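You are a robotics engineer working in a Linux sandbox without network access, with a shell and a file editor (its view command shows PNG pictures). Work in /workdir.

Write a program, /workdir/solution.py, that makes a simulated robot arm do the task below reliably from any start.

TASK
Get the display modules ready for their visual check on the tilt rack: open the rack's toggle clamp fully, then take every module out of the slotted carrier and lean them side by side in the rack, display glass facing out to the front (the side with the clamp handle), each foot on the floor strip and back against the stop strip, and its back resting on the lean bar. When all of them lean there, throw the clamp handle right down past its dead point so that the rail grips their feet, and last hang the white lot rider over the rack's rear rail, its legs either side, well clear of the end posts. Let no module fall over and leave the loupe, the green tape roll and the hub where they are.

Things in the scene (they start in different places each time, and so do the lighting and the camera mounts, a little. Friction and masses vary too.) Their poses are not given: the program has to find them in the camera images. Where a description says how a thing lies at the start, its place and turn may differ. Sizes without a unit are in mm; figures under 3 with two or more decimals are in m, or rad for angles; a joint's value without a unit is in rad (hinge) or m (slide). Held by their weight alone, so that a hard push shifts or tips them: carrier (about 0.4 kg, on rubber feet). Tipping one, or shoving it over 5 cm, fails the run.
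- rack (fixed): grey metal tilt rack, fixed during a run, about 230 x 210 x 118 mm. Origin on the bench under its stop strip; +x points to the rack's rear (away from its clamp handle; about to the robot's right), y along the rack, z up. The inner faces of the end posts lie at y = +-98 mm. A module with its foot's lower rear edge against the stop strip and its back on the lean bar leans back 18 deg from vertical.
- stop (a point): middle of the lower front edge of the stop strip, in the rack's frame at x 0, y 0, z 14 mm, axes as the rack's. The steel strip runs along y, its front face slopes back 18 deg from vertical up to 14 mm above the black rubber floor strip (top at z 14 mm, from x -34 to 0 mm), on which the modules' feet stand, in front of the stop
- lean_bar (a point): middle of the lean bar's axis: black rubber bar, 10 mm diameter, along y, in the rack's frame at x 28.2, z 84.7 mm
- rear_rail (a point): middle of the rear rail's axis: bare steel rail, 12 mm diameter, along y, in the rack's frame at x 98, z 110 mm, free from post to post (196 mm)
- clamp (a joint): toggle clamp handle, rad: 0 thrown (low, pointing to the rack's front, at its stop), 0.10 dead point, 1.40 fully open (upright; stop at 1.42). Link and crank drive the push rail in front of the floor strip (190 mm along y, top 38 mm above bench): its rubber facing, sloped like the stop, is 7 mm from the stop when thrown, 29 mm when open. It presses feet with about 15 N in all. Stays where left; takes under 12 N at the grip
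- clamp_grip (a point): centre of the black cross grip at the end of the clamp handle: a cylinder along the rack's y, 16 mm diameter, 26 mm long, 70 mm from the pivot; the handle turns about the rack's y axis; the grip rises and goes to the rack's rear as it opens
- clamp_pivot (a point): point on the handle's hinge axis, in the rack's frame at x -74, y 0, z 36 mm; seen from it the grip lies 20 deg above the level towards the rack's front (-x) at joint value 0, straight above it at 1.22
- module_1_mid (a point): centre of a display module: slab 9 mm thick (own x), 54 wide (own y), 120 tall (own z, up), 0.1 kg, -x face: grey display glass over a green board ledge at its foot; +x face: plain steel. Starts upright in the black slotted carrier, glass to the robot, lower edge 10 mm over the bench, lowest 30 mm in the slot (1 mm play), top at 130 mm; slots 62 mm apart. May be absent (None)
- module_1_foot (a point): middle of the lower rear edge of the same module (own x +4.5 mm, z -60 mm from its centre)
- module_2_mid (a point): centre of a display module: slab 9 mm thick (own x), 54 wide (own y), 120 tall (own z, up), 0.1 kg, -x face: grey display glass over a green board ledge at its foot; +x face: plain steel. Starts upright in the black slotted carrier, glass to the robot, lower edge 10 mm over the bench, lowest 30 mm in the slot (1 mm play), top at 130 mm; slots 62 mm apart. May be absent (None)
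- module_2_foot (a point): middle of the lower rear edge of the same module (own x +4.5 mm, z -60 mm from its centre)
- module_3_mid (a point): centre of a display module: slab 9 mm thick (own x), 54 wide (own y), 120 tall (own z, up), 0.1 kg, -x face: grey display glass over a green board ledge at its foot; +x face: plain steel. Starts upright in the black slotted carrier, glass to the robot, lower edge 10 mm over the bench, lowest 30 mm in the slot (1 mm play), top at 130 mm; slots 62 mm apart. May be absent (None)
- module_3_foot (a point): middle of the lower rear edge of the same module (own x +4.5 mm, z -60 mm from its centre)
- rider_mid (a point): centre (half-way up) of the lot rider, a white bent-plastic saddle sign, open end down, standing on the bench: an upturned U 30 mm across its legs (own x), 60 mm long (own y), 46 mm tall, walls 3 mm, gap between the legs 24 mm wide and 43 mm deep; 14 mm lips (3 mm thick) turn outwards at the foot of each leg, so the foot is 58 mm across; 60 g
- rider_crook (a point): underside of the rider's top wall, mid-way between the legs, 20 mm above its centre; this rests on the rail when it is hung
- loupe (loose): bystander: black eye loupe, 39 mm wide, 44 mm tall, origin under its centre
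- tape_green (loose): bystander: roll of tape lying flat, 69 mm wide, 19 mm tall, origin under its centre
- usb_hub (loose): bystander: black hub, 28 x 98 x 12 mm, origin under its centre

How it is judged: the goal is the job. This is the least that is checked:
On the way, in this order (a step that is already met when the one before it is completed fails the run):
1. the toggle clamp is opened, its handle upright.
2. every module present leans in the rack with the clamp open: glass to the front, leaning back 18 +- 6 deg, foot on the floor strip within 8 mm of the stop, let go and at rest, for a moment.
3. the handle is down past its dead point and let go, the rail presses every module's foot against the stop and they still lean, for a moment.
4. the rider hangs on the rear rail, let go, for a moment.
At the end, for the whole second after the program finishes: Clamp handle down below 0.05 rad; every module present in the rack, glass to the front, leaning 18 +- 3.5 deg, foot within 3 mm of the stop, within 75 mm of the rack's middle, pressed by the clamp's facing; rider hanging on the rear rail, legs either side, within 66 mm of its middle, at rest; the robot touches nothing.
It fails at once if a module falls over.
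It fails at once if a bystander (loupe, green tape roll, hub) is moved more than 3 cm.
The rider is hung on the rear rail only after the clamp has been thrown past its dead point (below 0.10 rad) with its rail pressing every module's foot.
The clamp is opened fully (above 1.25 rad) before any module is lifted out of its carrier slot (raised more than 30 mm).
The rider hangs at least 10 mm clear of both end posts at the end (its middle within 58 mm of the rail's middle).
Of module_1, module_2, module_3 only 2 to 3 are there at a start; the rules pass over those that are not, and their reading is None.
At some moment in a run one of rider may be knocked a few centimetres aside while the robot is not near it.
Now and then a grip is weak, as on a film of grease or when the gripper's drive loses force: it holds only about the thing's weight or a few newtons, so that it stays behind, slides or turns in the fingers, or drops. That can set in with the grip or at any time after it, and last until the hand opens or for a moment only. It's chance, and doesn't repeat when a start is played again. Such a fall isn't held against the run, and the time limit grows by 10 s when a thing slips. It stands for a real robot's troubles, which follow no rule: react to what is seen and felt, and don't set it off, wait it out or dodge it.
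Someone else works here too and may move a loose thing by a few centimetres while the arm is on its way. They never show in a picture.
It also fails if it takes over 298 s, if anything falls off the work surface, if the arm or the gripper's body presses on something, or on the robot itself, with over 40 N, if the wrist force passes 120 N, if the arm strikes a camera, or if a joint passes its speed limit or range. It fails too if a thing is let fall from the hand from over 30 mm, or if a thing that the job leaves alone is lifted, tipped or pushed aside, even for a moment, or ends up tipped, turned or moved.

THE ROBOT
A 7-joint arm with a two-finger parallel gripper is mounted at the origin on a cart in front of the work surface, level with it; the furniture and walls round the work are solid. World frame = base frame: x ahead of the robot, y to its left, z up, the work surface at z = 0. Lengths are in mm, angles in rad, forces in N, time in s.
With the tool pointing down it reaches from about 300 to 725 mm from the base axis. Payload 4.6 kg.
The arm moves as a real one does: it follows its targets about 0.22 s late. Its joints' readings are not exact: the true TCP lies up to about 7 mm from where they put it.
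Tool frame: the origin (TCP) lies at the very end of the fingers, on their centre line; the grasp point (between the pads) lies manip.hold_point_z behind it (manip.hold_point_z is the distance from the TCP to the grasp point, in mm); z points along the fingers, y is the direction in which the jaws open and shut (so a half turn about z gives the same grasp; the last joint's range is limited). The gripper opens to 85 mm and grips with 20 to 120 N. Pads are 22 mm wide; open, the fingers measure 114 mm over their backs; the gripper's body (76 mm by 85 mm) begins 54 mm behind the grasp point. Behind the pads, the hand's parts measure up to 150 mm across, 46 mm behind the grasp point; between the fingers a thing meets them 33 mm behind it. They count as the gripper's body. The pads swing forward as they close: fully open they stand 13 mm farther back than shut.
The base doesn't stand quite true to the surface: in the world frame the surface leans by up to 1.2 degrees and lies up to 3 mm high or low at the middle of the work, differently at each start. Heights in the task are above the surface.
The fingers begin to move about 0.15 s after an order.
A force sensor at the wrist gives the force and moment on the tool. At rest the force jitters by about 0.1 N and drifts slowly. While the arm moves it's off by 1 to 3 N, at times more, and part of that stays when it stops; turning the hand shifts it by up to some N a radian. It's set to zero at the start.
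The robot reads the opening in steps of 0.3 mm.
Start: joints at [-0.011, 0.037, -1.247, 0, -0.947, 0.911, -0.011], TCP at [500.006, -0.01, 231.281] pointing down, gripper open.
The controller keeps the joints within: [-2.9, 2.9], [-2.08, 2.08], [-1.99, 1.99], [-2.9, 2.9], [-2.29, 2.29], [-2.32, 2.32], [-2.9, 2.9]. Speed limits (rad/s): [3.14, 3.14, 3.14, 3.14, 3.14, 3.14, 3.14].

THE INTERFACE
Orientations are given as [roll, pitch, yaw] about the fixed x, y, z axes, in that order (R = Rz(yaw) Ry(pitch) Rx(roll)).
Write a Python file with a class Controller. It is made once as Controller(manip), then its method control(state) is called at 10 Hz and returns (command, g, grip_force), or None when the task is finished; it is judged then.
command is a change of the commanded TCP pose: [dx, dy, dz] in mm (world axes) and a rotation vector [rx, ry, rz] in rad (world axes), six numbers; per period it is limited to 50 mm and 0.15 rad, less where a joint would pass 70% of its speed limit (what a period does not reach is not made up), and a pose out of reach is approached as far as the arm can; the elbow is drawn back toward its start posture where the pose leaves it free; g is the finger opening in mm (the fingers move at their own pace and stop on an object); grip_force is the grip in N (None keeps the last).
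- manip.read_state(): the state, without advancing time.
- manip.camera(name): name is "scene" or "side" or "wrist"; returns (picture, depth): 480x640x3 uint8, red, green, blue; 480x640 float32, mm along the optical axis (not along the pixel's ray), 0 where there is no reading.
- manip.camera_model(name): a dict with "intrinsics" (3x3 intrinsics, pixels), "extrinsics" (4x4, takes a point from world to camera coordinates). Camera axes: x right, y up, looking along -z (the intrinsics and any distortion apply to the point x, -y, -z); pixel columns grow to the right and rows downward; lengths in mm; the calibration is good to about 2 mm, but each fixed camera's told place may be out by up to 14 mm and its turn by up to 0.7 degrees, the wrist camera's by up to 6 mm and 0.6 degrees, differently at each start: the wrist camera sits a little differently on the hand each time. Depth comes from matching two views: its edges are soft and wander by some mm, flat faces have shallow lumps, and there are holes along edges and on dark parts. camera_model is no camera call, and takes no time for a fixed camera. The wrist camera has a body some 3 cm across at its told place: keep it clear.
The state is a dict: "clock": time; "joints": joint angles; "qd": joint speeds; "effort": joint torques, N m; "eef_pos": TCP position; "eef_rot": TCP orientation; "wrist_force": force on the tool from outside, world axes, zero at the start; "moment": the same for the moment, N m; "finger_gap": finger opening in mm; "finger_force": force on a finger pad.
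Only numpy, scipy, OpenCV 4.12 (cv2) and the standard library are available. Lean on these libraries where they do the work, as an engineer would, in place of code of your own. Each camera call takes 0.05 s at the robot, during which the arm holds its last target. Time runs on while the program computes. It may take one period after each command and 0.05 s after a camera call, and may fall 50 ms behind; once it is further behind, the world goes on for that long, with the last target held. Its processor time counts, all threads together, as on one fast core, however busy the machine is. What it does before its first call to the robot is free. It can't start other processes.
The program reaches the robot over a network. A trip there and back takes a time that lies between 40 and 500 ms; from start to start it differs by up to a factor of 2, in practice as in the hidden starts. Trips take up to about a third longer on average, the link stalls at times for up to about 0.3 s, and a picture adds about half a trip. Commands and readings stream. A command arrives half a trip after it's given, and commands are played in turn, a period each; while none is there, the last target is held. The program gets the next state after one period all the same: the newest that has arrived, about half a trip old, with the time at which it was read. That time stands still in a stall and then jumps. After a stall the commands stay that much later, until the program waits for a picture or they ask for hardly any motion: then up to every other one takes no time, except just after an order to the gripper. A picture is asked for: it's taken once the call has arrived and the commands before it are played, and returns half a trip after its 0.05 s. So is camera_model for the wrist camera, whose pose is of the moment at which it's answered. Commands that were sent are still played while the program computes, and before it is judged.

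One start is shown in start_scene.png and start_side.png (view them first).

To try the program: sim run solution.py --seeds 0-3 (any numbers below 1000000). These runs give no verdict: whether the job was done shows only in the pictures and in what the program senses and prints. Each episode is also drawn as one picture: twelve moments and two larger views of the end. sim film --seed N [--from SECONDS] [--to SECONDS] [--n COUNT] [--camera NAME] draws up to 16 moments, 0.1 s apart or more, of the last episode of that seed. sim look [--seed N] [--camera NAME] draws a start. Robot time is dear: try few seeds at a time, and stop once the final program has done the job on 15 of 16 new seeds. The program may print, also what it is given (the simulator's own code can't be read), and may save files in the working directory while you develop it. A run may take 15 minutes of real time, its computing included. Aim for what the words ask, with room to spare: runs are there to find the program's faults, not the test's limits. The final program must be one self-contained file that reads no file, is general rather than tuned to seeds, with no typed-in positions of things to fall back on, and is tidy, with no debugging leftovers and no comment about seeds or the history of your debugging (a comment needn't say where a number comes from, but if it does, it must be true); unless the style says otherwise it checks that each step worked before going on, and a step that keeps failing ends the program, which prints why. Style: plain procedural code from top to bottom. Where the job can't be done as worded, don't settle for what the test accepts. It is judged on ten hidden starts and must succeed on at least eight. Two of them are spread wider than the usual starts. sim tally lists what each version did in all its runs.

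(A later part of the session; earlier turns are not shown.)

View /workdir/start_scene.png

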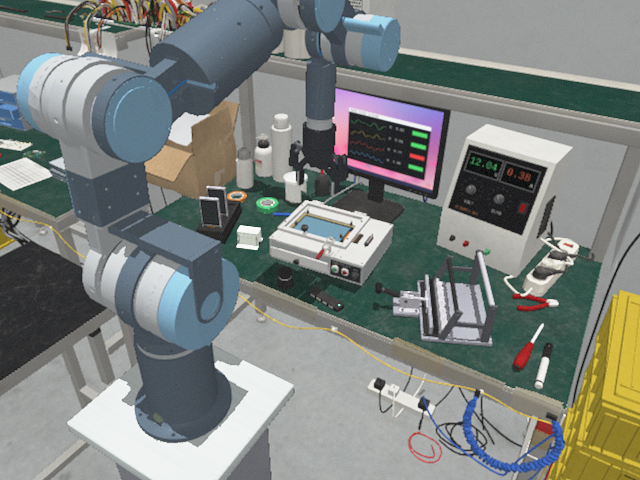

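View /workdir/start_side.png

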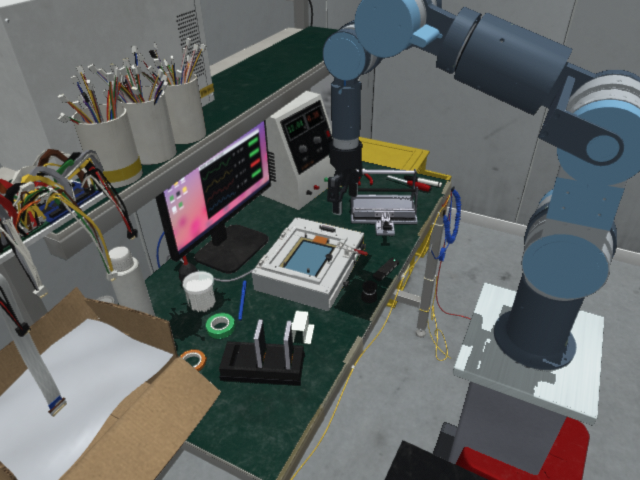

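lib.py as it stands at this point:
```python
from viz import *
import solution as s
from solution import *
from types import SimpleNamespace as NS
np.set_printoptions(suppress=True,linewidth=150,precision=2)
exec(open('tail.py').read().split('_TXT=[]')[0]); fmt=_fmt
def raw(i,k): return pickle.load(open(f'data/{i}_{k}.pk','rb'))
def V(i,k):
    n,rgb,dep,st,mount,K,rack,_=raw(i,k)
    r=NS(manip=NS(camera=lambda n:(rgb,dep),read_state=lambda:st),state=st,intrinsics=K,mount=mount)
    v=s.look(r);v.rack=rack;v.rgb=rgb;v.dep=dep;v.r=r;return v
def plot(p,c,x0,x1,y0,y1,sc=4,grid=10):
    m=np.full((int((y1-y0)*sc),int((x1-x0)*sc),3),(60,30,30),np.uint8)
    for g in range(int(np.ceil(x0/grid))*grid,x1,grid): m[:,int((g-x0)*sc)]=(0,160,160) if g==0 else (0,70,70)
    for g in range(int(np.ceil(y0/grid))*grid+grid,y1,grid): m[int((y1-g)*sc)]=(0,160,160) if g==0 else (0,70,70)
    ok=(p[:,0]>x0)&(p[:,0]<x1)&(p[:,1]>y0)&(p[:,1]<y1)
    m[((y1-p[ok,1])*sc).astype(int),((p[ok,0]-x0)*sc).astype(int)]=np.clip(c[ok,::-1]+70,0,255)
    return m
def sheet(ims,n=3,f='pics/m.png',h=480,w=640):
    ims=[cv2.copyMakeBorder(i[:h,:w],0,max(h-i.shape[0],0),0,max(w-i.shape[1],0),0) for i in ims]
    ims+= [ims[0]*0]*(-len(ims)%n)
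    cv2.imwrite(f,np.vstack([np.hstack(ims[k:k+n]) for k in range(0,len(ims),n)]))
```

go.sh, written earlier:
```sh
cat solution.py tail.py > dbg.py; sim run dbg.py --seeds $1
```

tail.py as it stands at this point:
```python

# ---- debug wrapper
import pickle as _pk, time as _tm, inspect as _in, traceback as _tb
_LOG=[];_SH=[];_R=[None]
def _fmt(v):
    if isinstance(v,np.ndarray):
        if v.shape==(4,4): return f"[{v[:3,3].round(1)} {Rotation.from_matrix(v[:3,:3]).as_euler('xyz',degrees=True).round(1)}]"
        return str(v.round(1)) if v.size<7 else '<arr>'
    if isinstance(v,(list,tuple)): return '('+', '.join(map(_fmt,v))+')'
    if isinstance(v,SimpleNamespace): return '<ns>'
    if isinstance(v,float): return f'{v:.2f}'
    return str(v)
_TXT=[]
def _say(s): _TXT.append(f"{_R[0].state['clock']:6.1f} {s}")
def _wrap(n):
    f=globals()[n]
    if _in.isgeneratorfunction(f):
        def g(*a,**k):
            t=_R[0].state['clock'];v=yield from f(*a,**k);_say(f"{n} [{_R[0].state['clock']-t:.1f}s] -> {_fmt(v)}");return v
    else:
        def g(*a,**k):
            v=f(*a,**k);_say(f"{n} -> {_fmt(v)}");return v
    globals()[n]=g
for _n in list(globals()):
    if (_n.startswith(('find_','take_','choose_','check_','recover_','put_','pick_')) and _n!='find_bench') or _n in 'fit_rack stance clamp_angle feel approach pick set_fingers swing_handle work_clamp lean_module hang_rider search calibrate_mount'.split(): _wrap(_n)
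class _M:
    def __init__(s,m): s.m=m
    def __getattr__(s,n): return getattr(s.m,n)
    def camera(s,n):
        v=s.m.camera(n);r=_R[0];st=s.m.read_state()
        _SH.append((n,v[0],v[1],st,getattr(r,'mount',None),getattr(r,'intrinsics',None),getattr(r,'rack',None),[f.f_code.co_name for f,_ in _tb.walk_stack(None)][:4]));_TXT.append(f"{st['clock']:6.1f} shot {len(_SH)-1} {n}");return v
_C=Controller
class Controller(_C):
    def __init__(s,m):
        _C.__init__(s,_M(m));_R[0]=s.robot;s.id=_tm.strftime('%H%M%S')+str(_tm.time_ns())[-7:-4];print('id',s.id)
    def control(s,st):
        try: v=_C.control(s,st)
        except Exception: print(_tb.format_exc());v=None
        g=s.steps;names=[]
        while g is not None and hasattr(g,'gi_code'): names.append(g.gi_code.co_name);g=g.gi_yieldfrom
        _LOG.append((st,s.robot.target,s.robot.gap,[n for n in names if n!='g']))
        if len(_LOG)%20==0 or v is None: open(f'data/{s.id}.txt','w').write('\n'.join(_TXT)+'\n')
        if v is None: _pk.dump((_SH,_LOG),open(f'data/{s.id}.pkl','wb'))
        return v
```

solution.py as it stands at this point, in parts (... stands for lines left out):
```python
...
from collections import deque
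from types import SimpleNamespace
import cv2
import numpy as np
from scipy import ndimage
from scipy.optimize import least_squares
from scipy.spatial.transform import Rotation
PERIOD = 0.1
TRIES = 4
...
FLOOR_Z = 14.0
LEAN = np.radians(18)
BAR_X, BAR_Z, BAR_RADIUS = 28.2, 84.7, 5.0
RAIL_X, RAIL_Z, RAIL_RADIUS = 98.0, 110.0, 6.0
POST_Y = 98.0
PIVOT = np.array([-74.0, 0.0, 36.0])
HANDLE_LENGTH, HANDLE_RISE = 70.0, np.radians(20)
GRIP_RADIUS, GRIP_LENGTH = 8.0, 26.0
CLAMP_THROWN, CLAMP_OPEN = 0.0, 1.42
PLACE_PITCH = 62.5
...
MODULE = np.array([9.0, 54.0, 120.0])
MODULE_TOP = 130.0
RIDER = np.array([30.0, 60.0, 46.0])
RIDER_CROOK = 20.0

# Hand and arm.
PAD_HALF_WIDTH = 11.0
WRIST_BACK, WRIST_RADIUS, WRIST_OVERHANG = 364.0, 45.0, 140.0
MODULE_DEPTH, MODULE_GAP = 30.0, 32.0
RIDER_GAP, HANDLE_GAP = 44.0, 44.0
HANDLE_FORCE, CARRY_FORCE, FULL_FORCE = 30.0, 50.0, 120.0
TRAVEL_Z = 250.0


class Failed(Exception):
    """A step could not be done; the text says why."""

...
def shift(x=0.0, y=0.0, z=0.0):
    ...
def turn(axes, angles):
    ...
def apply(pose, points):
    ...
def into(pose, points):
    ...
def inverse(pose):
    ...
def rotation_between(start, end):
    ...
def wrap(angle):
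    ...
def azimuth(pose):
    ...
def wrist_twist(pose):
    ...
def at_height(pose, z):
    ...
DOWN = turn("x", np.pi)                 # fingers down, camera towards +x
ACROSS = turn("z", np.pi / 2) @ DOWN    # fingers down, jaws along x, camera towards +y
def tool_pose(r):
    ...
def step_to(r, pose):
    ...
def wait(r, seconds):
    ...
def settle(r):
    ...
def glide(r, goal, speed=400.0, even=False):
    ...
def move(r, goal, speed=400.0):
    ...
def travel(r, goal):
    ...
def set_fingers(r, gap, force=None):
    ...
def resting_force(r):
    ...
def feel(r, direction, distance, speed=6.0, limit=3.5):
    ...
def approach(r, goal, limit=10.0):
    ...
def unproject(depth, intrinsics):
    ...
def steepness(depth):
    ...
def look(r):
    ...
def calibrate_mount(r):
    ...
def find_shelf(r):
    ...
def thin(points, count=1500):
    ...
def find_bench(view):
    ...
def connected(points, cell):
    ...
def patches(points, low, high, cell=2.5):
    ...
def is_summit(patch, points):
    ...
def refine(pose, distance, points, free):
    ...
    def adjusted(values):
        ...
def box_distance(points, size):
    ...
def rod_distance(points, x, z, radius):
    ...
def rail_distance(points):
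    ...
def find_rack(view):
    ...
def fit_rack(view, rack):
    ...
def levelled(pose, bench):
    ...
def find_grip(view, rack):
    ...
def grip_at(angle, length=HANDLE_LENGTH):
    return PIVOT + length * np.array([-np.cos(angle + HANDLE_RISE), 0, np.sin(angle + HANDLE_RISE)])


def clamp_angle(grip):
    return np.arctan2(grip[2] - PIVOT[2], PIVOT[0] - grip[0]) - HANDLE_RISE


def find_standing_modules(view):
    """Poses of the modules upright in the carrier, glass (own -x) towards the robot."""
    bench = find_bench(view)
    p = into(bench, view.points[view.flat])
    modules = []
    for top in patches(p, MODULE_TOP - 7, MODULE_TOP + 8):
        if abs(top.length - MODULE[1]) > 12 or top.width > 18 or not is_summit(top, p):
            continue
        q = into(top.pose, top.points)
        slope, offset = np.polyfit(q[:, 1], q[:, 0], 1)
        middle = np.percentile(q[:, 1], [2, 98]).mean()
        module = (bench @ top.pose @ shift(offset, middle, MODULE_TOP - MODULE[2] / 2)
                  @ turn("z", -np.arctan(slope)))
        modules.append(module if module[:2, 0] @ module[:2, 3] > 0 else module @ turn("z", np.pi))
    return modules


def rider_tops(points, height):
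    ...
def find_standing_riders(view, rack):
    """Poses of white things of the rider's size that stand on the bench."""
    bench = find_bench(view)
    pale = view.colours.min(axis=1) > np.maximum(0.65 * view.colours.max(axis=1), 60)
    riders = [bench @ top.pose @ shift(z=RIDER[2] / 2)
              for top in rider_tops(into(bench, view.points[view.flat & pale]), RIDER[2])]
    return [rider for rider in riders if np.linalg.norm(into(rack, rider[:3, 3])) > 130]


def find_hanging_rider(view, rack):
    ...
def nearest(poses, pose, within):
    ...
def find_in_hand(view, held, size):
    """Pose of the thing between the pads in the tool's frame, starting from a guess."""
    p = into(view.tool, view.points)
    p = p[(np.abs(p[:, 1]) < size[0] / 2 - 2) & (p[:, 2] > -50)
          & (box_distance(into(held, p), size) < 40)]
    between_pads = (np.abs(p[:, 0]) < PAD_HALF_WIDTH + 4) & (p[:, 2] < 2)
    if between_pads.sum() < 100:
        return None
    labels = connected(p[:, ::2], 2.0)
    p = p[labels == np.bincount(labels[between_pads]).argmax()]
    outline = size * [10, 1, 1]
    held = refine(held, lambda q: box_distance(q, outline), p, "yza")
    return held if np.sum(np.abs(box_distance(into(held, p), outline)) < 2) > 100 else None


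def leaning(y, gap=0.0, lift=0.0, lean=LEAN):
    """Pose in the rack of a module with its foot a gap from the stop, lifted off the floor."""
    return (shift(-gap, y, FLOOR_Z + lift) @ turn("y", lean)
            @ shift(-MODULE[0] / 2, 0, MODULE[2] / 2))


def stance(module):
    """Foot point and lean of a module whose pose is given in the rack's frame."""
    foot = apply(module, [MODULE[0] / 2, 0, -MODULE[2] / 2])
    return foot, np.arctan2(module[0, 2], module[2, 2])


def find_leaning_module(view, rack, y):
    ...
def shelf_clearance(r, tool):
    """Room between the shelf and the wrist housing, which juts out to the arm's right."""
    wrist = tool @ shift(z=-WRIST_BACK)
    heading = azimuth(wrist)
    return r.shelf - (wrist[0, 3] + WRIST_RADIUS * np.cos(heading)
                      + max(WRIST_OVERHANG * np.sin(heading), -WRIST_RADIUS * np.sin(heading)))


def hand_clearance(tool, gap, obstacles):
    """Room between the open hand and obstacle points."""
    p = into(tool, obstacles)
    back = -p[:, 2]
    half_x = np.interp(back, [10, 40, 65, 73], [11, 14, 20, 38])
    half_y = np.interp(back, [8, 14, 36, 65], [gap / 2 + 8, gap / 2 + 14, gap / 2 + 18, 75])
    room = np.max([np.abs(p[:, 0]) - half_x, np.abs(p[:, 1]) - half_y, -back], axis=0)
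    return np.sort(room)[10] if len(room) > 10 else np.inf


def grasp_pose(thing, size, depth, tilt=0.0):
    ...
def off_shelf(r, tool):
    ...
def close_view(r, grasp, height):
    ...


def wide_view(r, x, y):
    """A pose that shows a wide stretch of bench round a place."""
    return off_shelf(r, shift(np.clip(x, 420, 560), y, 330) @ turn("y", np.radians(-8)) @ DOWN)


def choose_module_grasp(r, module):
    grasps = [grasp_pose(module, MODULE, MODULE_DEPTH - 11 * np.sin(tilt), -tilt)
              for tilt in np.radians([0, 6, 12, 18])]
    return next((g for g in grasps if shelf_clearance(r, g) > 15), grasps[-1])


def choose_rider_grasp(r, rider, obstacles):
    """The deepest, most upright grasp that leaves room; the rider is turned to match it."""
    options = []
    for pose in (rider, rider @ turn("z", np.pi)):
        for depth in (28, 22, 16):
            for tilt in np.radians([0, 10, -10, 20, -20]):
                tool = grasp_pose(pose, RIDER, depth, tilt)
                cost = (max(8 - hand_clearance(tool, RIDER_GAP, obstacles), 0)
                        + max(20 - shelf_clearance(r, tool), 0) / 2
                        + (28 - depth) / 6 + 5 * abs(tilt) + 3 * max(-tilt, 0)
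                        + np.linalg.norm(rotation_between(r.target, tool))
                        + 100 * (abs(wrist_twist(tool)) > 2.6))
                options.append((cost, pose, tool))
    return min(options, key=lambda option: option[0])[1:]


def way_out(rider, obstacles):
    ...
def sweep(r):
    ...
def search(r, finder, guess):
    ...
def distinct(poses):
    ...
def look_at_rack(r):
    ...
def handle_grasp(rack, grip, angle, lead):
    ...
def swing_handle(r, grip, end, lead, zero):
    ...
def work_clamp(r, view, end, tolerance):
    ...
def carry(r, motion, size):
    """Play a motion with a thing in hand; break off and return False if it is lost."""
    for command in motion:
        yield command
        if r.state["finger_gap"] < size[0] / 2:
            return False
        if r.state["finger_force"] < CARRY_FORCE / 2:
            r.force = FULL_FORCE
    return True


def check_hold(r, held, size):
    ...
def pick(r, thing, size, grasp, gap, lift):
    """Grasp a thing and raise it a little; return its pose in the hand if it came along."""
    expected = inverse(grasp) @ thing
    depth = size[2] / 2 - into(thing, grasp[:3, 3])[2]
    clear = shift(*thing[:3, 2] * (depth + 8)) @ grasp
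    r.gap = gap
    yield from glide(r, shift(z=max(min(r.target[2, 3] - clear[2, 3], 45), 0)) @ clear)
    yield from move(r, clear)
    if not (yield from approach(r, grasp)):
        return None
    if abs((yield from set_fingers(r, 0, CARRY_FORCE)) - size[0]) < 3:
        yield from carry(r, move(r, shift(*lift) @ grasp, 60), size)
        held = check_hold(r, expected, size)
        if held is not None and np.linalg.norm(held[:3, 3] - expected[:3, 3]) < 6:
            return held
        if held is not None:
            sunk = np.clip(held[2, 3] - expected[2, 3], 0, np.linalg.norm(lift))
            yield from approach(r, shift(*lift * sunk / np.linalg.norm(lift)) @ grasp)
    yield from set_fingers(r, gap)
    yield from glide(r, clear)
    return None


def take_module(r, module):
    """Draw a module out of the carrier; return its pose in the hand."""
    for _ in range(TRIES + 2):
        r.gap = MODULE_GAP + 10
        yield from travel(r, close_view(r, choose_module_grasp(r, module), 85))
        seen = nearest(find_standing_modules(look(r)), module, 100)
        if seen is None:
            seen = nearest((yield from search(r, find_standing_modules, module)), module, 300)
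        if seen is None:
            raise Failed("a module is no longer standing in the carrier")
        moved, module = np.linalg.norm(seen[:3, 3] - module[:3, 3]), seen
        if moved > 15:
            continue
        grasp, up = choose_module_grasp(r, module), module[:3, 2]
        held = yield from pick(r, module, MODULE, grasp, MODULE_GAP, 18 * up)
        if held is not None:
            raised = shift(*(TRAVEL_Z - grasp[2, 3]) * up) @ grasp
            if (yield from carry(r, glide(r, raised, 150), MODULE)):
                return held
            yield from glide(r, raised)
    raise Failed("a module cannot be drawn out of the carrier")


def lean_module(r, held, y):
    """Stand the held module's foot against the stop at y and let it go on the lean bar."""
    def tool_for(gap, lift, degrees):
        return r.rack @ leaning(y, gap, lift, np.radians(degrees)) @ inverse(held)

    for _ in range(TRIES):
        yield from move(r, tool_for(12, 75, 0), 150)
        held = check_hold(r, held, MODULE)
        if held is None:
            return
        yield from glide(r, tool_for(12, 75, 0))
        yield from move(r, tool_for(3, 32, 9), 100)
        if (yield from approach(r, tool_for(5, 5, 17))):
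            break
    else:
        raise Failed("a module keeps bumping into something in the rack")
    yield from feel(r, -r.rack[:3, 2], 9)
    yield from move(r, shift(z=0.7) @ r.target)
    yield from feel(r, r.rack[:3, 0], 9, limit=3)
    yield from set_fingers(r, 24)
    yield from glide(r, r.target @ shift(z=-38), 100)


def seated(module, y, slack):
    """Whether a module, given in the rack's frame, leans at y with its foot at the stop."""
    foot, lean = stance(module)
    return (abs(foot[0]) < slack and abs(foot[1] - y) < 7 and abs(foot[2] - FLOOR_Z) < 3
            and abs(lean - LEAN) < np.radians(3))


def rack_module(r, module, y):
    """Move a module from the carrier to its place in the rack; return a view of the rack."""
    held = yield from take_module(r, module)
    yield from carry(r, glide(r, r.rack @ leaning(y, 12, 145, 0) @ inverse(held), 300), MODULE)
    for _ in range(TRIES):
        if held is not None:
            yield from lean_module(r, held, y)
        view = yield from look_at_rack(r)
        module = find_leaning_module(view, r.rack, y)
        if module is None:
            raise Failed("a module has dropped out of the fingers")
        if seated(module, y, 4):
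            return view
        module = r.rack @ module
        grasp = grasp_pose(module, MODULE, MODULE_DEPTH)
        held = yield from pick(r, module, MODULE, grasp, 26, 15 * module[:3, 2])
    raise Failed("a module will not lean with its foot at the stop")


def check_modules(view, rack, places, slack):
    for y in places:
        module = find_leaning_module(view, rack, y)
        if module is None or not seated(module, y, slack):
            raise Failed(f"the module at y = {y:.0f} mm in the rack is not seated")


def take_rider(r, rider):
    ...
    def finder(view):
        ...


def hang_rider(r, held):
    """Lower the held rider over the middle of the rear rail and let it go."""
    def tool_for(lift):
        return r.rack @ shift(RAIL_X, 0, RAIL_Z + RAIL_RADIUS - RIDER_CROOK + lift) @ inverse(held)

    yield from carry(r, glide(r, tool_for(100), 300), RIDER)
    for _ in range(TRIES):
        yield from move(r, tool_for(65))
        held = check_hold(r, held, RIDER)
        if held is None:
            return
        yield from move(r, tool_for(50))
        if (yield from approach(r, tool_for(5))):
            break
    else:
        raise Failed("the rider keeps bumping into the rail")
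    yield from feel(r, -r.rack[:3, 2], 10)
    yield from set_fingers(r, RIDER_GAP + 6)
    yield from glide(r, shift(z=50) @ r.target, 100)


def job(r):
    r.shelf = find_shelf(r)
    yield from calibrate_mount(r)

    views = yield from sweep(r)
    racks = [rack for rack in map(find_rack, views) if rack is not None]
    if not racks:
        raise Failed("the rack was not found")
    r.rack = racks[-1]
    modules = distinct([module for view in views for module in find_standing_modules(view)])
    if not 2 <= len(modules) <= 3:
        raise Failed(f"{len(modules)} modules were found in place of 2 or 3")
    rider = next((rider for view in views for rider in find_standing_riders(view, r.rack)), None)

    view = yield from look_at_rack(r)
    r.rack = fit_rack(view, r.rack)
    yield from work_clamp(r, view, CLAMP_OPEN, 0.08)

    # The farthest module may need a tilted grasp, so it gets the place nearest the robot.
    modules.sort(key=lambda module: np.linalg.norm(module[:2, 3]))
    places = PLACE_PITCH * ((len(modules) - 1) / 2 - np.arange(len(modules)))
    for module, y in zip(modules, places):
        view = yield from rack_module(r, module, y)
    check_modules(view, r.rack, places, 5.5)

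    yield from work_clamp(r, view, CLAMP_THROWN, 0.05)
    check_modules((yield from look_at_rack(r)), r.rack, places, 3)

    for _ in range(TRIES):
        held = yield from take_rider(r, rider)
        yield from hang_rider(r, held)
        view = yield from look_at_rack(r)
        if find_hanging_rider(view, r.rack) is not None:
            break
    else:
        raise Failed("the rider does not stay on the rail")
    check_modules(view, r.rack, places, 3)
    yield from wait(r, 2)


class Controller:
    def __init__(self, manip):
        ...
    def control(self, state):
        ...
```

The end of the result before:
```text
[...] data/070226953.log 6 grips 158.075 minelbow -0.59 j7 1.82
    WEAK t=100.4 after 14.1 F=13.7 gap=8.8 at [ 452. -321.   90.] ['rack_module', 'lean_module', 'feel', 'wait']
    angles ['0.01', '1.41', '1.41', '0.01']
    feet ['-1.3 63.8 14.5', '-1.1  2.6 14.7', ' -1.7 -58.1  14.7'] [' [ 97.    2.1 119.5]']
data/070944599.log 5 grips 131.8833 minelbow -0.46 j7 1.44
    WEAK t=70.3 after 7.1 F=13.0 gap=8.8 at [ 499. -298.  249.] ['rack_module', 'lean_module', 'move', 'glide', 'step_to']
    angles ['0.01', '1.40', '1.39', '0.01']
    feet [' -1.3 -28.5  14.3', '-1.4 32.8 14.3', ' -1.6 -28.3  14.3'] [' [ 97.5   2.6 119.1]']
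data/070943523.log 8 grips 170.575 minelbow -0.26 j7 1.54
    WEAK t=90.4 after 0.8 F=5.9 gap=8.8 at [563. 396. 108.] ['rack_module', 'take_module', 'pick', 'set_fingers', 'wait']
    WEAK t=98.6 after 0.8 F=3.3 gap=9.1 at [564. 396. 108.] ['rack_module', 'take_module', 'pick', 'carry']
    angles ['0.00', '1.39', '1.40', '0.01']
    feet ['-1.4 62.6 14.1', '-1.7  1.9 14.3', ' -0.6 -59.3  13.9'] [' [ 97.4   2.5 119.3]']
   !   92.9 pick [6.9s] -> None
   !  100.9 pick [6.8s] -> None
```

```bash
cd /workdir; python3 -c "
from lib import *
for I,a,b in (('064050615',33.5,43),('064050615',102.4,107),('070226953',100,102),('070944599',70,78),('070943523',90.2,93),('070943523',98.4,101),('065038664',141.8,144)):
    L=pickle.load(open(f'data/{I}.log','rb'));print(I,' '.join(f\"{l[0]['finger_force']:.0f}\" for l in L if a<l[0]['clock']<b))
for I in ('070226565','065038664','070943523'):
    L=pickle.load(open(f'data/{I}.log','rb'));K=raw(I,11)[6];print(fmt(K))
    for l in L[::4]:
        if l[0]['joints'][2]>-.42: print(I,round(l[0]['clock'],1),l[0]['joints'],l[0]['eef_pos'],l[3][2:], np.linalg.norm((l[1]@shift(z=-364))[:3,3]-[0,0,288]).round())
"; grep -h in_hand data/070943523.txt data/065038664.txt data/070944599.txt
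```

```text
064050615 51 51 51 36 14 14 14 14 55 55 56 56 56 56 56 56 56 56 56 56 56 56 56 56 56 56 56 56 56 56 56 56 56 56 56 56 56 56 56 56 56 56 56 56 56 56 56 56 56 56 56 56 56 56 56 56 56 56 56 56 56 56 56 56 56 56 56 56 56 56 56 56 56 56 56 56 56 56 56 56 56 56 56 56 56 56 56 56 56
064050615 56 56 56 8 56 56 56 56 56 56 56 56 56 56 56 56 56 56 56 56 56 56 56 56 56 56 56 56 56 56 56 56 56 56 56 56 56 56 56 56 56 56 56
070226953 17 16 15 14 13 16 16 16 16 16 16 16 16 16 16 16 16 18 21
070944599 51 51 13 56 56 56 56 56 56 56 56 56 56 56 56 56 56 56 56 56 56 56 56 56 56 56 56 56 56 56 56 56 56 56 56 56 56 56 56 56 56 56 56 56 56 56 56 56 56 56 56 56 56 56 56 56 56 56 56 56 56 56 56 57 58 59 59 59 58 58 57 57 57 57 57 57 56
070943523 15 6 6 6 6 6 5 5 5 6 6 6 6 6 6 6 0 0 0 0 0 0 0 0 0 0
070943523 53 3 3 4 2 2 3 3 3 3 3 3 3 3 0 0 0 0 0 0 0 0 0
065038664 15 2 1 1 1 1 1 1 1 1 1 1 2 1 1 1 1 0
[[ 553.5 -322.     2.7] [ -0.5  -0.4 -72.7]]
070226565 48.0 [-0.58  1.05 -0.35  0.18 -0.41  1.53 -0.83] [ 618.89 -316.67  114.27] ['lean_module', 'approach'] 792.0
070226565 48.4 [-0.59  1.1  -0.3   0.19 -0.37  1.59 -0.84] [ 619.3  -318.54  109.03] ['lean_module', 'approach'] 792.0
070226565 48.8 [-0.59  1.1  -0.3   0.19 -0.36  1.6  -0.84] [ 619.37 -318.6   108.51] ['lean_module', 'approach'] 792.0
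070226565 49.2 [-0.59  1.1  -0.31  0.19 -0.36  1.6  -0.84] [ 619.3  -318.65  108.74] ['lean_module', 'approach'] 792.0
070226565 49.6 [-0.59  1.1  -0.31  0.19 -0.35  1.61 -0.84] [ 619.28 -318.69  108.67] ['lean_module', 'feel', 'step_to'] 791.0
070226565 50.0 [-0.59  1.09 -0.32  0.19 -0.35  1.6  -0.84] [ 619.16 -318.5   106.69] ['lean_module', 'feel', 'step_to'] 791.0
070226565 50.4 [-0.59  1.09 -0.32  0.19 -0.35  1.6  -0.84] [ 619.43 -318.67  104.33] ['lean_module', 'feel', 'step_to'] 790.0
070226565 50.8 [-0.59  1.09 -0.33  0.19 -0.35  1.59 -0.84] [ 619.66 -318.81  102.49] ['lean_module', 'feel', 'wait'] 791.0
070226565 51.2 [-0.59  1.09 -0.33  0.19 -0.35  1.59 -0.84] [ 619.38 -318.71  103.01] ['lean_module', 'feel', 'wait'] 791.0
070226565 51.6 [-0.59  1.09 -0.32  0.19 -0.35  1.6  -0.84] [ 619.15 -318.64  103.53] ['lean_module', 'move', 'settle'] 791.0
070226565 52.0 [-0.59  1.09 -0.32  0.19 -0.35  1.6  -0.84] [ 619.21 -318.74  104.2 ] ['lean_module', 'feel', 'step_to'] 793.0
070226565 52.4 [-0.59  1.1  -0.31  0.19 -0.34  1.61 -0.84] [ 620.09 -320.31  104.32] ['lean_module', 'feel', 'step_to'] 794.0
070226565 52.8 [-0.59  1.12 -0.29  0.19 -0.33  1.63 -0.84] [ 620.56 -322.76  104.37] ['lean_module', 'feel', 'step_to'] 796.0
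070226565 53.2 [-0.59  1.13 -0.28  0.19 -0.32  1.64 -0.84] [ 620.8  -323.65  104.36] ['lean_module', 'feel', 'wait'] 794.0
070226565 53.6 [-0.59  1.11 -0.3   0.19 -0.33  1.62 -0.84] [ 620.61 -322.64  104.48] ['lean_module', 'feel', 'wait'] 794.0
070226565 54.0 [-0.59  1.11 -0.3   0.19 -0.33  1.62 -0.84] [ 620.46 -322.25  104.38] ['lean_module', 'set_fingers', 'wait'] 794.0
070226565 54.4 [-0.59  1.11 -0.3   0.19 -0.33  1.62 -0.84] [ 620.45 -322.16  104.43] ['lean_module', 'glide', 'step_to'] 795.0
070226565 54.8 [-0.59  1.12 -0.29  0.19 -0.33  1.63 -0.84] [ 620.27 -322.47  107.05] ['lean_module', 'glide', 'step_to'] 809.0
070226565 55.2 [-0.6   1.21 -0.12  0.2  -0.23  1.8  -0.83] [ 623.7  -330.41  133.46] ['look_at_rack', 'travel', 'move', 'glide', 'step_to'] 796.0
070226565 55.6 [-0.59  1.08 -0.25  0.17 -0.28  1.72 -0.83] [ 617.04 -332.23  155.96] ['look_at_rack', 'travel', 'move', 'glide', 'step_to'] 759.0
[[ 531.6 -336.8    1.7] [ -0.5   0.1 -69.9]]
065038664 47.6 [-0.61  1.02 -0.39  0.16 -0.45  1.51 -0.91] [ 596.97 -329.26  113.04] ['lean_module', 'approach'] 786.0
065038664 48.0 [-0.62  1.07 -0.34  0.18 -0.41  1.57 -0.91] [ 597.45 -331.    107.95] ['lean_module', 'approach'] 786.0
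065038664 48.4 [-0.62  1.07 -0.34  0.18 -0.4   1.58 -0.92] [ 597.52 -331.05  107.45] ['lean_module', 'approach'] 786.0
065038664 48.8 [-0.62  1.07 -0.35  0.18 -0.39  1.58 -0.92] [ 597.45 -331.1   107.67] ['lean_module', 'feel', 'step_to'] 786.0
065038664 49.2 [-0.62  1.06 -0.35  0.18 -0.39  1.58 -0.92] [ 597.08 -330.84  106.73] ['lean_module', 'feel', 'step_to'] 786.0
065038664 49.6 [-0.62  1.06 -0.36  0.18 -0.39  1.58 -0.92] [ 597.41 -330.95  104.38] ['lean_module', 'feel', 'step_to'] 785.0
065038664 50.0 [-0.62  1.06 -0.36  0.18 -0.39  1.57 -0.92] [ 597.43 -331.12  101.93] ['lean_module', 'feel', 'step_to'] 785.0
065038664 50.4 [-0.62  1.06 -0.37  0.18 -0.39  1.57 -0.92] [ 597.73 -331.32  101.23] ['lean_module', 'feel', 'wait'] 785.0
065038664 50.8 [-0.62  1.06 -0.36  0.18 -0.39  1.57 -0.92] [ 597.37 -331.11  102.35] ['lean_module', 'feel', 'wait'] 785.0
065038664 51.2 [-0.62  1.06 -0.36  0.18 -0.39  1.57 -0.92] [ 597.35 -331.11  102.67] ['lean_module', 'feel', 'step_to'] 786.0
065038664 51.6 [-0.62  1.07 -0.35  0.18 -0.39  1.58 -0.92] [ 597.94 -331.73  103.18] ['lean_module', 'feel', 'step_to'] 788.0
065038664 52.0 [-0.62  1.08 -0.34  0.18 -0.38  1.59 -0.92] [ 598.66 -334.1   103.21] ['lean_module', 'feel', 'step_to'] 790.0
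065038664 52.4 [-0.62  1.09 -0.32  0.18 -0.36  1.61 -0.92] [ 599.19 -335.95  103.18] ['lean_module', 'feel', 'step_to'] 789.0
065038664 52.8 [-0.62  1.09 -0.33  0.18 -0.36  1.61 -0.92] [ 599.1  -336.08  103.31] ['lean_module', 'feel', 'wait'] 789.0
065038664 53.2 [-0.62  1.08 -0.34  0.18 -0.37  1.6  -0.92] [ 599.09 -335.29  103.3 ] ['lean_module', 'set_fingers', 'wait'] 789.0
065038664 53.6 [-0.62  1.08 -0.34  0.18 -0.37  1.6  -0.92] [ 598.98 -335.03  103.3 ] ['lean_module', 'set_fingers', 'wait'] 789.0
065038664 54.0 [-0.62  1.08 -0.34  0.18 -0.37  1.6  -0.92] [ 598.9  -334.99  103.21] ['lean_module', 'glide', 'step_to'] 793.0
065038664 54.4 [-0.62  1.1  -0.29  0.18 -0.35  1.64 -0.92] [ 599.81 -337.14  112.  ] ['lean_module', 'glide', 'step_to'] 806.0
065038664 54.8 [-0.62  1.18 -0.16  0.18 -0.27  1.78 -0.91] [ 602.93 -344.44  136.97] ['look_at_rack', 'travel', 'move', 'glide', 'step_to'] 783.0
065038664 55.2 [-0.61  0.96 -0.37  0.14 -0.38  1.61 -0.92] [ 590.27 -345.31  167.16] ['look_at_rack', 'travel', 'move', 'glide', 'step_to'] 744.0
[[ 523.4 -350.7   -4.5] [  0.8  -0.  -71.1]]
070943523 47.2 [-0.65  1.03 -0.39  0.19 -0.44  1.51 -0.93] [ 586.77 -347.09  103.28] ['lean_module', 'approach'] 780.0
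070943523 47.6 [-0.65  1.03 -0.39  0.19 -0.44  1.51 -0.94] [ 586.84 -347.15  102.83] ['lean_module', 'approach'] 780.0
070943523 48.0 [-0.65  1.03 -0.4   0.19 -0.43  1.52 -0.94] [ 586.75 -347.17  103.  ] ['lean_module', 'feel', 'step_to'] 779.0
070943523 48.4 [-0.65  1.03 -0.4   0.19 -0.43  1.52 -0.94] [ 586.41 -346.92  101.88] ['lean_module', 'feel', 'step_to'] 779.0
070943523 48.8 [-0.65  1.03 -0.41  0.19 -0.43  1.51 -0.94] [ 586.78 -347.06   99.43] ['lean_module', 'feel', 'step_to'] 778.0
070943523 49.2 [-0.65  1.03 -0.41  0.19 -0.43  1.51 -0.94] [ 586.86 -347.07   96.98] ['lean_module', 'feel', 'step_to'] 778.0
070943523 49.6 [-0.65  1.03 -0.42  0.19 -0.43  1.51 -0.94] [ 587.06 -347.24   96.68] ['lean_module', 'feel', 'wait'] 779.0
070943523 50.0 [-0.65  1.03 -0.41  0.19 -0.43  1.51 -0.94] [ 586.87 -347.16   97.77] ['lean_module', 'feel', 'wait'] 779.0
070943523 50.4 [-0.65  1.03 -0.41  0.19 -0.43  1.51 -0.94] [ 586.82 -347.12   98.12] ['lean_module', 'feel', 'step_to'] 780.0
070943523 50.8 [-0.65  1.03 -0.4   0.19 -0.42  1.52 -0.94] [ 587.53 -347.9    98.53] ['lean_module', 'feel', 'step_to'] 782.0
070943523 51.2 [-0.66  1.04 -0.39  0.19 -0.41  1.53 -0.94] [ 587.95 -350.37   98.55] ['lean_module', 'feel', 'step_to'] 783.0
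070943523 51.6 [-0.66  1.05 -0.38  0.19 -0.41  1.54 -0.94] [ 588.04 -351.06   98.59] ['lean_module', 'feel', 'wait'] 781.0
070943523 52.0 [-0.66  1.04 -0.4   0.19 -0.41  1.53 -0.94] [ 587.86 -350.23   98.61] ['lean_module', 'feel', 'wait'] 781.0
070943523 52.4 [-0.65  1.04 -0.4   0.19 -0.41  1.53 -0.94] [ 587.9  -349.8    98.64] ['lean_module', 'set_fingers', 'wait'] 781.0
070943523 52.8 [-0.65  1.04 -0.4   0.19 -0.41  1.53 -0.94] [ 587.85 -349.77   98.59] ['lean_module', 'glide', 'step_to'] 782.0
070943523 53.2 [-0.65  1.05 -0.37  0.19 -0.41  1.55 -0.94] [ 588.09 -350.79  104.29] ['lean_module', 'glide', 'step_to'] 796.0
070943523 53.6 [-0.66  1.11 -0.26  0.19 -0.35  1.66 -0.93] [ 590.67 -359.2   130.68] ['look_at_rack', 'travel', 'move', 'glide', 'step_to'] 783.0
070943523 54.0 [-0.66  0.96 -0.39  0.16 -0.42  1.56 -0.94] [ 580.61 -360.66  155.64] ['look_at_rack', 'travel', 'move', 'glide', 'step_to'] 743.0
  37.5 find_in_hand -> [[-0.1 -0.  30. ] [-179.9    0.    90. ]]
  43.9 find_in_hand -> [[-0. -0. 30.] [179.9  -0.   90. ]]
  65.2 find_in_hand -> [[-0.4  0.  30. ] [179.8  -0.   90. ]]
  71.7 find_in_hand -> [[-0.3  0.  30. ] [179.8   0.   90. ]]
  91.5 find_in_hand -> [[-0.6 -0.  47.5] [-179.7    0.    90. ]]
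  99.6 find_in_hand -> [[-0.3 -0.  47.7] [-180.    0.   90.]]
 107.6 find_in_hand -> [[-0.3  0.  30. ] [179.9   0.   90. ]]
 114.1 find_in_hand -> [[-0.4  0.  30. ] [179.7   0.   90. ]]
 154.0 find_in_hand -> [[-0.1  0.  -4.4] [-180.   -0.   90.]]
 160.2 find_in_hand -> [[-0.   0.  -4.4] [-180.   -0.   90.]]
  38.0 find_in_hand -> [[-0.  -0.  30.1] [180.   0.  90.]]
  44.6 find_in_hand -> [[-0.3 -0.  30.1] [179.9   0.   90. ]]
  67.2 find_in_hand -> [[-0.8  0.  30.1] [179.9   0.   90. ]]
  74.0 find_in_hand -> [[-0.7  0.  30. ] [-180.   -0.   90.]]
  95.0 find_in_hand -> [[-0.1 -0.  29.5] [-179.8    0.    90. ]]
 102.0 find_in_hand -> [[-0.1 -0.  29.5] [-179.9    0.    90. ]]
 143.4 find_in_hand -> [[14.4 -0.  13.1] [-179.7    0.    90. ]]
 151.9 find_in_hand -> [[-0.9  0.  -4.1] [-179.9   -0.    90. ]]
 158.3 find_in_hand -> [[-1.   0.  -4.1] [-179.9   -0.    90. ]]
  38.4 find_in_hand -> [[-0.8  0.  30.4] [-179.8    0.    90. ]]
  44.7 find_in_hand -> [[-1.1  0.  30.4] [-179.9   -0.    90. ]]
  65.0 find_in_hand -> [[-0.9  0.  30.1] [-179.7    0.    90. ]]
  71.6 find_in_hand -> [[-0.9 -0.  33.3] [-179.8    0.    90. ]]
 113.9 find_in_hand -> [[ 0.3 -0.  -4.2] [159.9  -0.   90. ]]
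 120.7 find_in_hand -> [[ 0.4 -0.  -4.2] [160.  -0.  90.]]
```

```bash
cd /workdir; python3 - <<'E'
s=open('solution.py').read()
def sub(a,b,new):
    global s
    i=s.index(a);j=s.index(b,i);s=s[:i]+new+s[j:]
def rep(a,b):
    global s
    assert s.count(a)==1,a
    s=s.replace(a,b)
rep('''        if r.state["finger_force"] < CARRY_FORCE / 2:
            r.force = FULL_FORCE
''','')
rep("HANDLE_FORCE, CARRY_FORCE, FULL_FORCE = 30.0, 50.0, 120.0","HANDLE_FORCE, CARRY_FORCE = 30.0, 50.0")
rep("MODULE_DEPTH, MODULE_GAP","SHOULDER, EASY_REACH = np.array([0.0, 0.0, 288.0]), 780.0     # straight arm: about 812\nMODULE_DEPTH, MODULE_GAP")
rep('''    outline = size * [10, 1, 1]
''','''    near_pads = p[(np.abs(p[:, 0]) < PAD_HALF_WIDTH + 4) & (p[:, 2] < 2)]
    slope, height = np.polyfit(near_pads[:, 0], near_pads[:, 2], 1)
    top = shift(z=height) @ turn("y", -np.arctan(slope)) @ ACROSS
    q = into(top, p)
    corner = np.percentile(q[np.abs(q[:, 2]) < 2.5, 1], 99.5)
    held = top @ shift(0, corner - size[1] / 2, -size[2] / 2)
    outline = size * [10, 1, 1]
''')
rep('''def hand_clearance(''','''def overreach(tool):
    """How far the wrist would be beyond easy reach."""
    return max(np.linalg.norm(apply(tool, [0, 0, -WRIST_BACK]) - SHOULDER) - EASY_REACH, 0)


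def hand_clearance(''')
sub("def choose_module_grasp","def choose_rider_grasp",'''def choose_module_grasp(r, module, y):
    """The most upright grasp that keeps off the shelf here and is within reach at the rack."""
    options = []
    for tilt in np.radians(np.arange(-20, 21, 4)):
        grip = grasp_pose(np.eye(4), MODULE, MODULE_DEPTH - 6 * abs(tilt), tilt)
        cost = (max(20 - shelf_clearance(r, module @ grip), 0)
                + overreach(r.rack @ leaning(y) @ grip) + 10 * abs(tilt))
        options.append((cost, module @ grip))
    return min(options, key=lambda option: option[0])[1]


''')
rep('''                        + (28 - depth) / 6 + 5 * abs(tilt) + 3 * max(-tilt, 0)
''','''                        + overreach(r.rack @ grasp_pose(hanging(85), RIDER, depth, tilt)) / 2
                        + (28 - depth) / 6 + 5 * abs(tilt)
''')
rep('''def stance(''','''def hanging(lift=0.0):
    """Pose in the rack of the rider on the middle of the rear rail, or lifted off it."""
    return shift(RAIL_X, 0, RAIL_Z + RAIL_RADIUS - RIDER_CROOK + lift)


def stance(''')
rep("shift(RAIL_X, 0, RAIL_Z + RAIL_RADIUS - RIDER_CROOK + lift) @ inverse(held)","hanging(lift) @ inverse(held)")
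rep("glide(r, tool_for(100), 300), RIDER)","glide(r, tool_for(85), 300), RIDER)")
rep("move(r, tool_for(65))","move(r, tool_for(65), 150)")
rep('''        if held is not None and np.linalg.norm(held[:3, 3] - expected[:3, 3]) < 6:
            return held
        if held is not None:
''','''        if held is not None:
            if (np.linalg.norm(held[:3, 3] - expected[:3, 3]) < 6
                    and r.state["finger_force"] > CARRY_FORCE / 2):
                return held
''')
sub("def take_module(","def lean_module(",'''def take_module(r, module, y):
    """Draw a standing module out and raise it; return its pose in the hand, or None."""
    for _ in range(TRIES + 2):
        r.gap = MODULE_GAP + 10
        yield from travel(r, close_view(r, grasp_pose(module, MODULE, 0), 55))
        seen = nearest(find_standing_modules(look(r)), module, 100)
        if seen is None:
            return None
        moved, module = np.linalg.norm(seen[:3, 3] - module[:3, 3]), seen
        if moved > 15:
            continue
        grasp, up = choose_module_grasp(r, module, y), module[:3, 2]
        held = yield from pick(r, module, MODULE, grasp, MODULE_GAP, 18 * up)
        if held is not None:
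            raised = shift(*(TRAVEL_Z - grasp[2, 3]) * up) @ grasp
            return held if (yield from carry(r, glide(r, raised, 150), MODULE)) else None
    raise Failed("a module cannot be drawn out of the carrier")


''')
rep('''        if (yield from approach(r, tool_for(5, 5, 17))):
''','''        degrees = next((d for d in (17, 15, 13) if overreach(tool_for(0, 0, d)) < 12), 11)
        if (yield from approach(r, tool_for(5, 5, degrees))):
''')
rep('''    yield from set_fingers(r, 24)
    yield from glide(r, r.target @ shift(z=-38), 100)
''','''    yield from set_fingers(r, 28)
    yield from glide(r, r.target @ shift(z=-38) @ turn("x", np.radians(UNTILT)), 100)
''')
sub("def rack_module(","def check_modules(",'''def rack_module(r, held, y):
    """Bring the held module to its place; return a view of the rack, or None if it is lost."""
    above = r.rack @ leaning(y, 12, 145, 0) @ inverse(held)
    if not (yield from carry(r, glide(r, above, 300), MODULE)):
        return None
    for _ in range(TRIES):
        if held is not None:
            yield from lean_module(r, held, y)
        view = yield from look_at_rack(r)
        module = find_leaning_module(view, r.rack, y)
        if module is None:
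            return None
        if seated(module, y, 4):
            return view
        module = r.rack @ module
        held = yield from pick(r, module, MODULE, choose_module_grasp(r, module, y), 26,
                               15 * module[:3, 2])
    raise Failed("a module will not lean with its foot at the stop")


def load_rack(r, modules, places):
    """Fill the places in turn, with the module nearest the robot first."""
    for count, y in enumerate(places):
        for _ in range(TRIES):
            modules.sort(key=lambda module: np.linalg.norm(module[:2, 3]))
            module = modules.pop(0)
            held = yield from take_module(r, module, y)
            view = None if held is None else (yield from rack_module(r, held, y))
            if view is not None:
                break
            modules = yield from search(r, lambda v: find_standing_modules(v, r.rack), module)
            if len(modules) < len(places) - count:
                raise Failed("a module has slipped from the fingers and fallen")
        else:
            raise Failed("a module keeps slipping from the fingers")
    return view


''')
sub("    modules.sort(key=lambda module: np.linalg.norm(module[:2, 3]))\n    places","    check_modules(view, r.rack, places, 5.5)",'''    places = PLACE_PITCH * ((len(modules) - 1) / 2 - np.arange(len(modules)))
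    view = yield from load_rack(r, modules, places)
''')
rep("    # The farthest module may need a tilted grasp, so it gets the place nearest the robot.\n","    # The nearest module gets the farthest place, so that shelf and reach ask for opposite tilts.\n")
rep("def find_standing_modules(view):","def find_standing_modules(view, rack):")
rep('''@ turn("z", np.pi))
    return modules
''','''@ turn("z", np.pi))
    return [module for module in modules if off_rack(rack, module)]
''')
rep("if np.linalg.norm(into(rack, rider[:3, 3])) > 130]","if off_rack(rack, rider)]")
rep("def find_standing_modules(",'''def off_rack(rack, pose):
    return np.linalg.norm(into(rack, pose[:3, 3])[:2]) > 130


def find_standing_modules(''')
rep("find_standing_modules(look(r))","find_standing_modules(look(r), r.rack)")
rep("distinct([module for view in views for module in find_standing_modules(view)])","distinct([m for view in views for m in find_standing_modules(view, r.rack)])")
import numpy as np
s=s.replace("UNTILT","6")
open('solution.py','w').write(s)
t=open('tail.py').read()
t=t.replace("        g=s.steps;names=[]","        g=s.steps;names=[]",1).replace("        _LOG.append(","""        if v is not None and DROP and s.robot.gap==0 and DROP[0][0] in names and 'carry' in names and 'pick' not in names and st['eef_pos'][1]<DROP[0][1]:
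            s.dr=getattr(s,'dr',0)+1;v=(v[0],st['finger_gap']+5 if s.dr==1 else s.dg,v[2]);s.dg=v[1]
            if s.dr==3: DROP.pop(0);s.dr=0
        _LOG.append(""")
open('tail.py','w').write(t)
open('go.sh','w').write('(cat solution.py; echo "DROP=[$2]"; cat tail.py) > dbg.py; sim run dbg.py --seeds $1\n')
E
python3 -c "
from lib import *
T=leaning(0)@ACROSS;print(T[:3,2],(T@turn('x',np.radians(6)))[:3,2])
for I,k,sz in (('065038664',None,RIDER),('070943523',None,MODULE)):
  ls=open(f'data/{I}.txt').read().splitlines()
  for i,l in enumerate(ls):
    if 'in_hand' in l:
        v=V(I,int(ls[i-1].split()[2]));sz=RIDER if v.r.state['finger_gap']>20 else MODULE
        print(l,fmt(find_in_hand(v,inverse(grasp_pose(np.eye(4),sz,28)),sz)))
"
```

```text
[-0.31 -0.   -0.95] [-0.41  0.   -0.91]
  38.0 find_in_hand -> [[-0.  -0.  30.1] [180.   0.  90.]] [[ 0.   0.  30.1] [180.   0.  90.]]
  44.6 find_in_hand -> [[-0.3 -0.  30.1] [179.9   0.   90. ]] [[-0.3  0.  30.1] [179.9   0.   90. ]]
  67.2 find_in_hand -> [[-0.8  0.  30.1] [179.9   0.   90. ]] [[-0.8  0.  30.1] [179.9   0.   90. ]]
  74.0 find_in_hand -> [[-0.7  0.  30. ] [-180.   -0.   90.]] [[-0.7  0.  30. ] [-180.    0.   90.]]
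  95.0 find_in_hand -> [[-0.1 -0.  29.5] [-179.8    0.    90. ]] [[-0.2  0.  29.5] [-179.9    0.    90. ]]
 102.0 find_in_hand -> [[-0.1 -0.  29.5] [-179.9    0.    90. ]] [[-0.1  0.  29.5] [-179.9    0.    90. ]]
 143.4 find_in_hand -> [[14.4 -0.  13.1] [-179.7    0.    90. ]] [[14.4 -0.  13.1] [-179.7    0.    90. ]]
 151.9 find_in_hand -> [[-0.9  0.  -4.1] [-179.9   -0.    90. ]] [[-0.9  0.  -4.1] [-179.9    0.    90. ]]
 158.3 find_in_hand -> [[-1.   0.  -4.1] [-179.9   -0.    90. ]] [[-1.   0.  -4.1] [-179.9    0.    90. ]]
  37.5 find_in_hand -> [[-0.1 -0.  30. ] [-179.9    0.    90. ]] [[-0. -0. 30.] [-179.8    0.    90. ]]
  43.9 find_in_hand -> [[-0. -0. 30.] [179.9  -0.   90. ]] [[-0. -0. 30.] [179.9   0.   90. ]]
  65.2 find_in_hand -> [[-0.4  0.  30. ] [179.8  -0.   90. ]] [[-0.4  0.  30. ] [179.8   0.   90. ]]
  71.7 find_in_hand -> [[-0.3  0.  30. ] [179.8   0.   90. ]] [[-0.3  0.  30. ] [179.8   0.   90. ]]
  91.5 find_in_hand -> [[-0.6 -0.  47.5] [-179.7    0.    90. ]] [[-0.7  0.  47.6] [-179.8    0.    90. ]]
  99.6 find_in_hand -> [[-0.3 -0.  47.7] [-180.    0.   90.]] [[-0.3  0.  47.7] [-180.    0.   90.]]
 107.6 find_in_hand -> [[-0.3  0.  30. ] [179.9   0.   90. ]] [[-0.3 -0.  30.1] [179.8   0.   90. ]]
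 114.1 find_in_hand -> [[-0.4  0.  30. ] [179.7   0.   90. ]] [[-0.4  0.  30. ] [179.7   0.   90. ]]
 154.0 find_in_hand -> [[-0.1  0.  -4.4] [-180.   -0.   90.]] [[-0.1  0.  -4.4] [-180.    0.   90.]]
 160.2 find_in_hand -> [[-0.   0.  -4.4] [-180.   -0.   90.]] [[-0.1  0.  -4.4] [-180.    0.   90.]]
```

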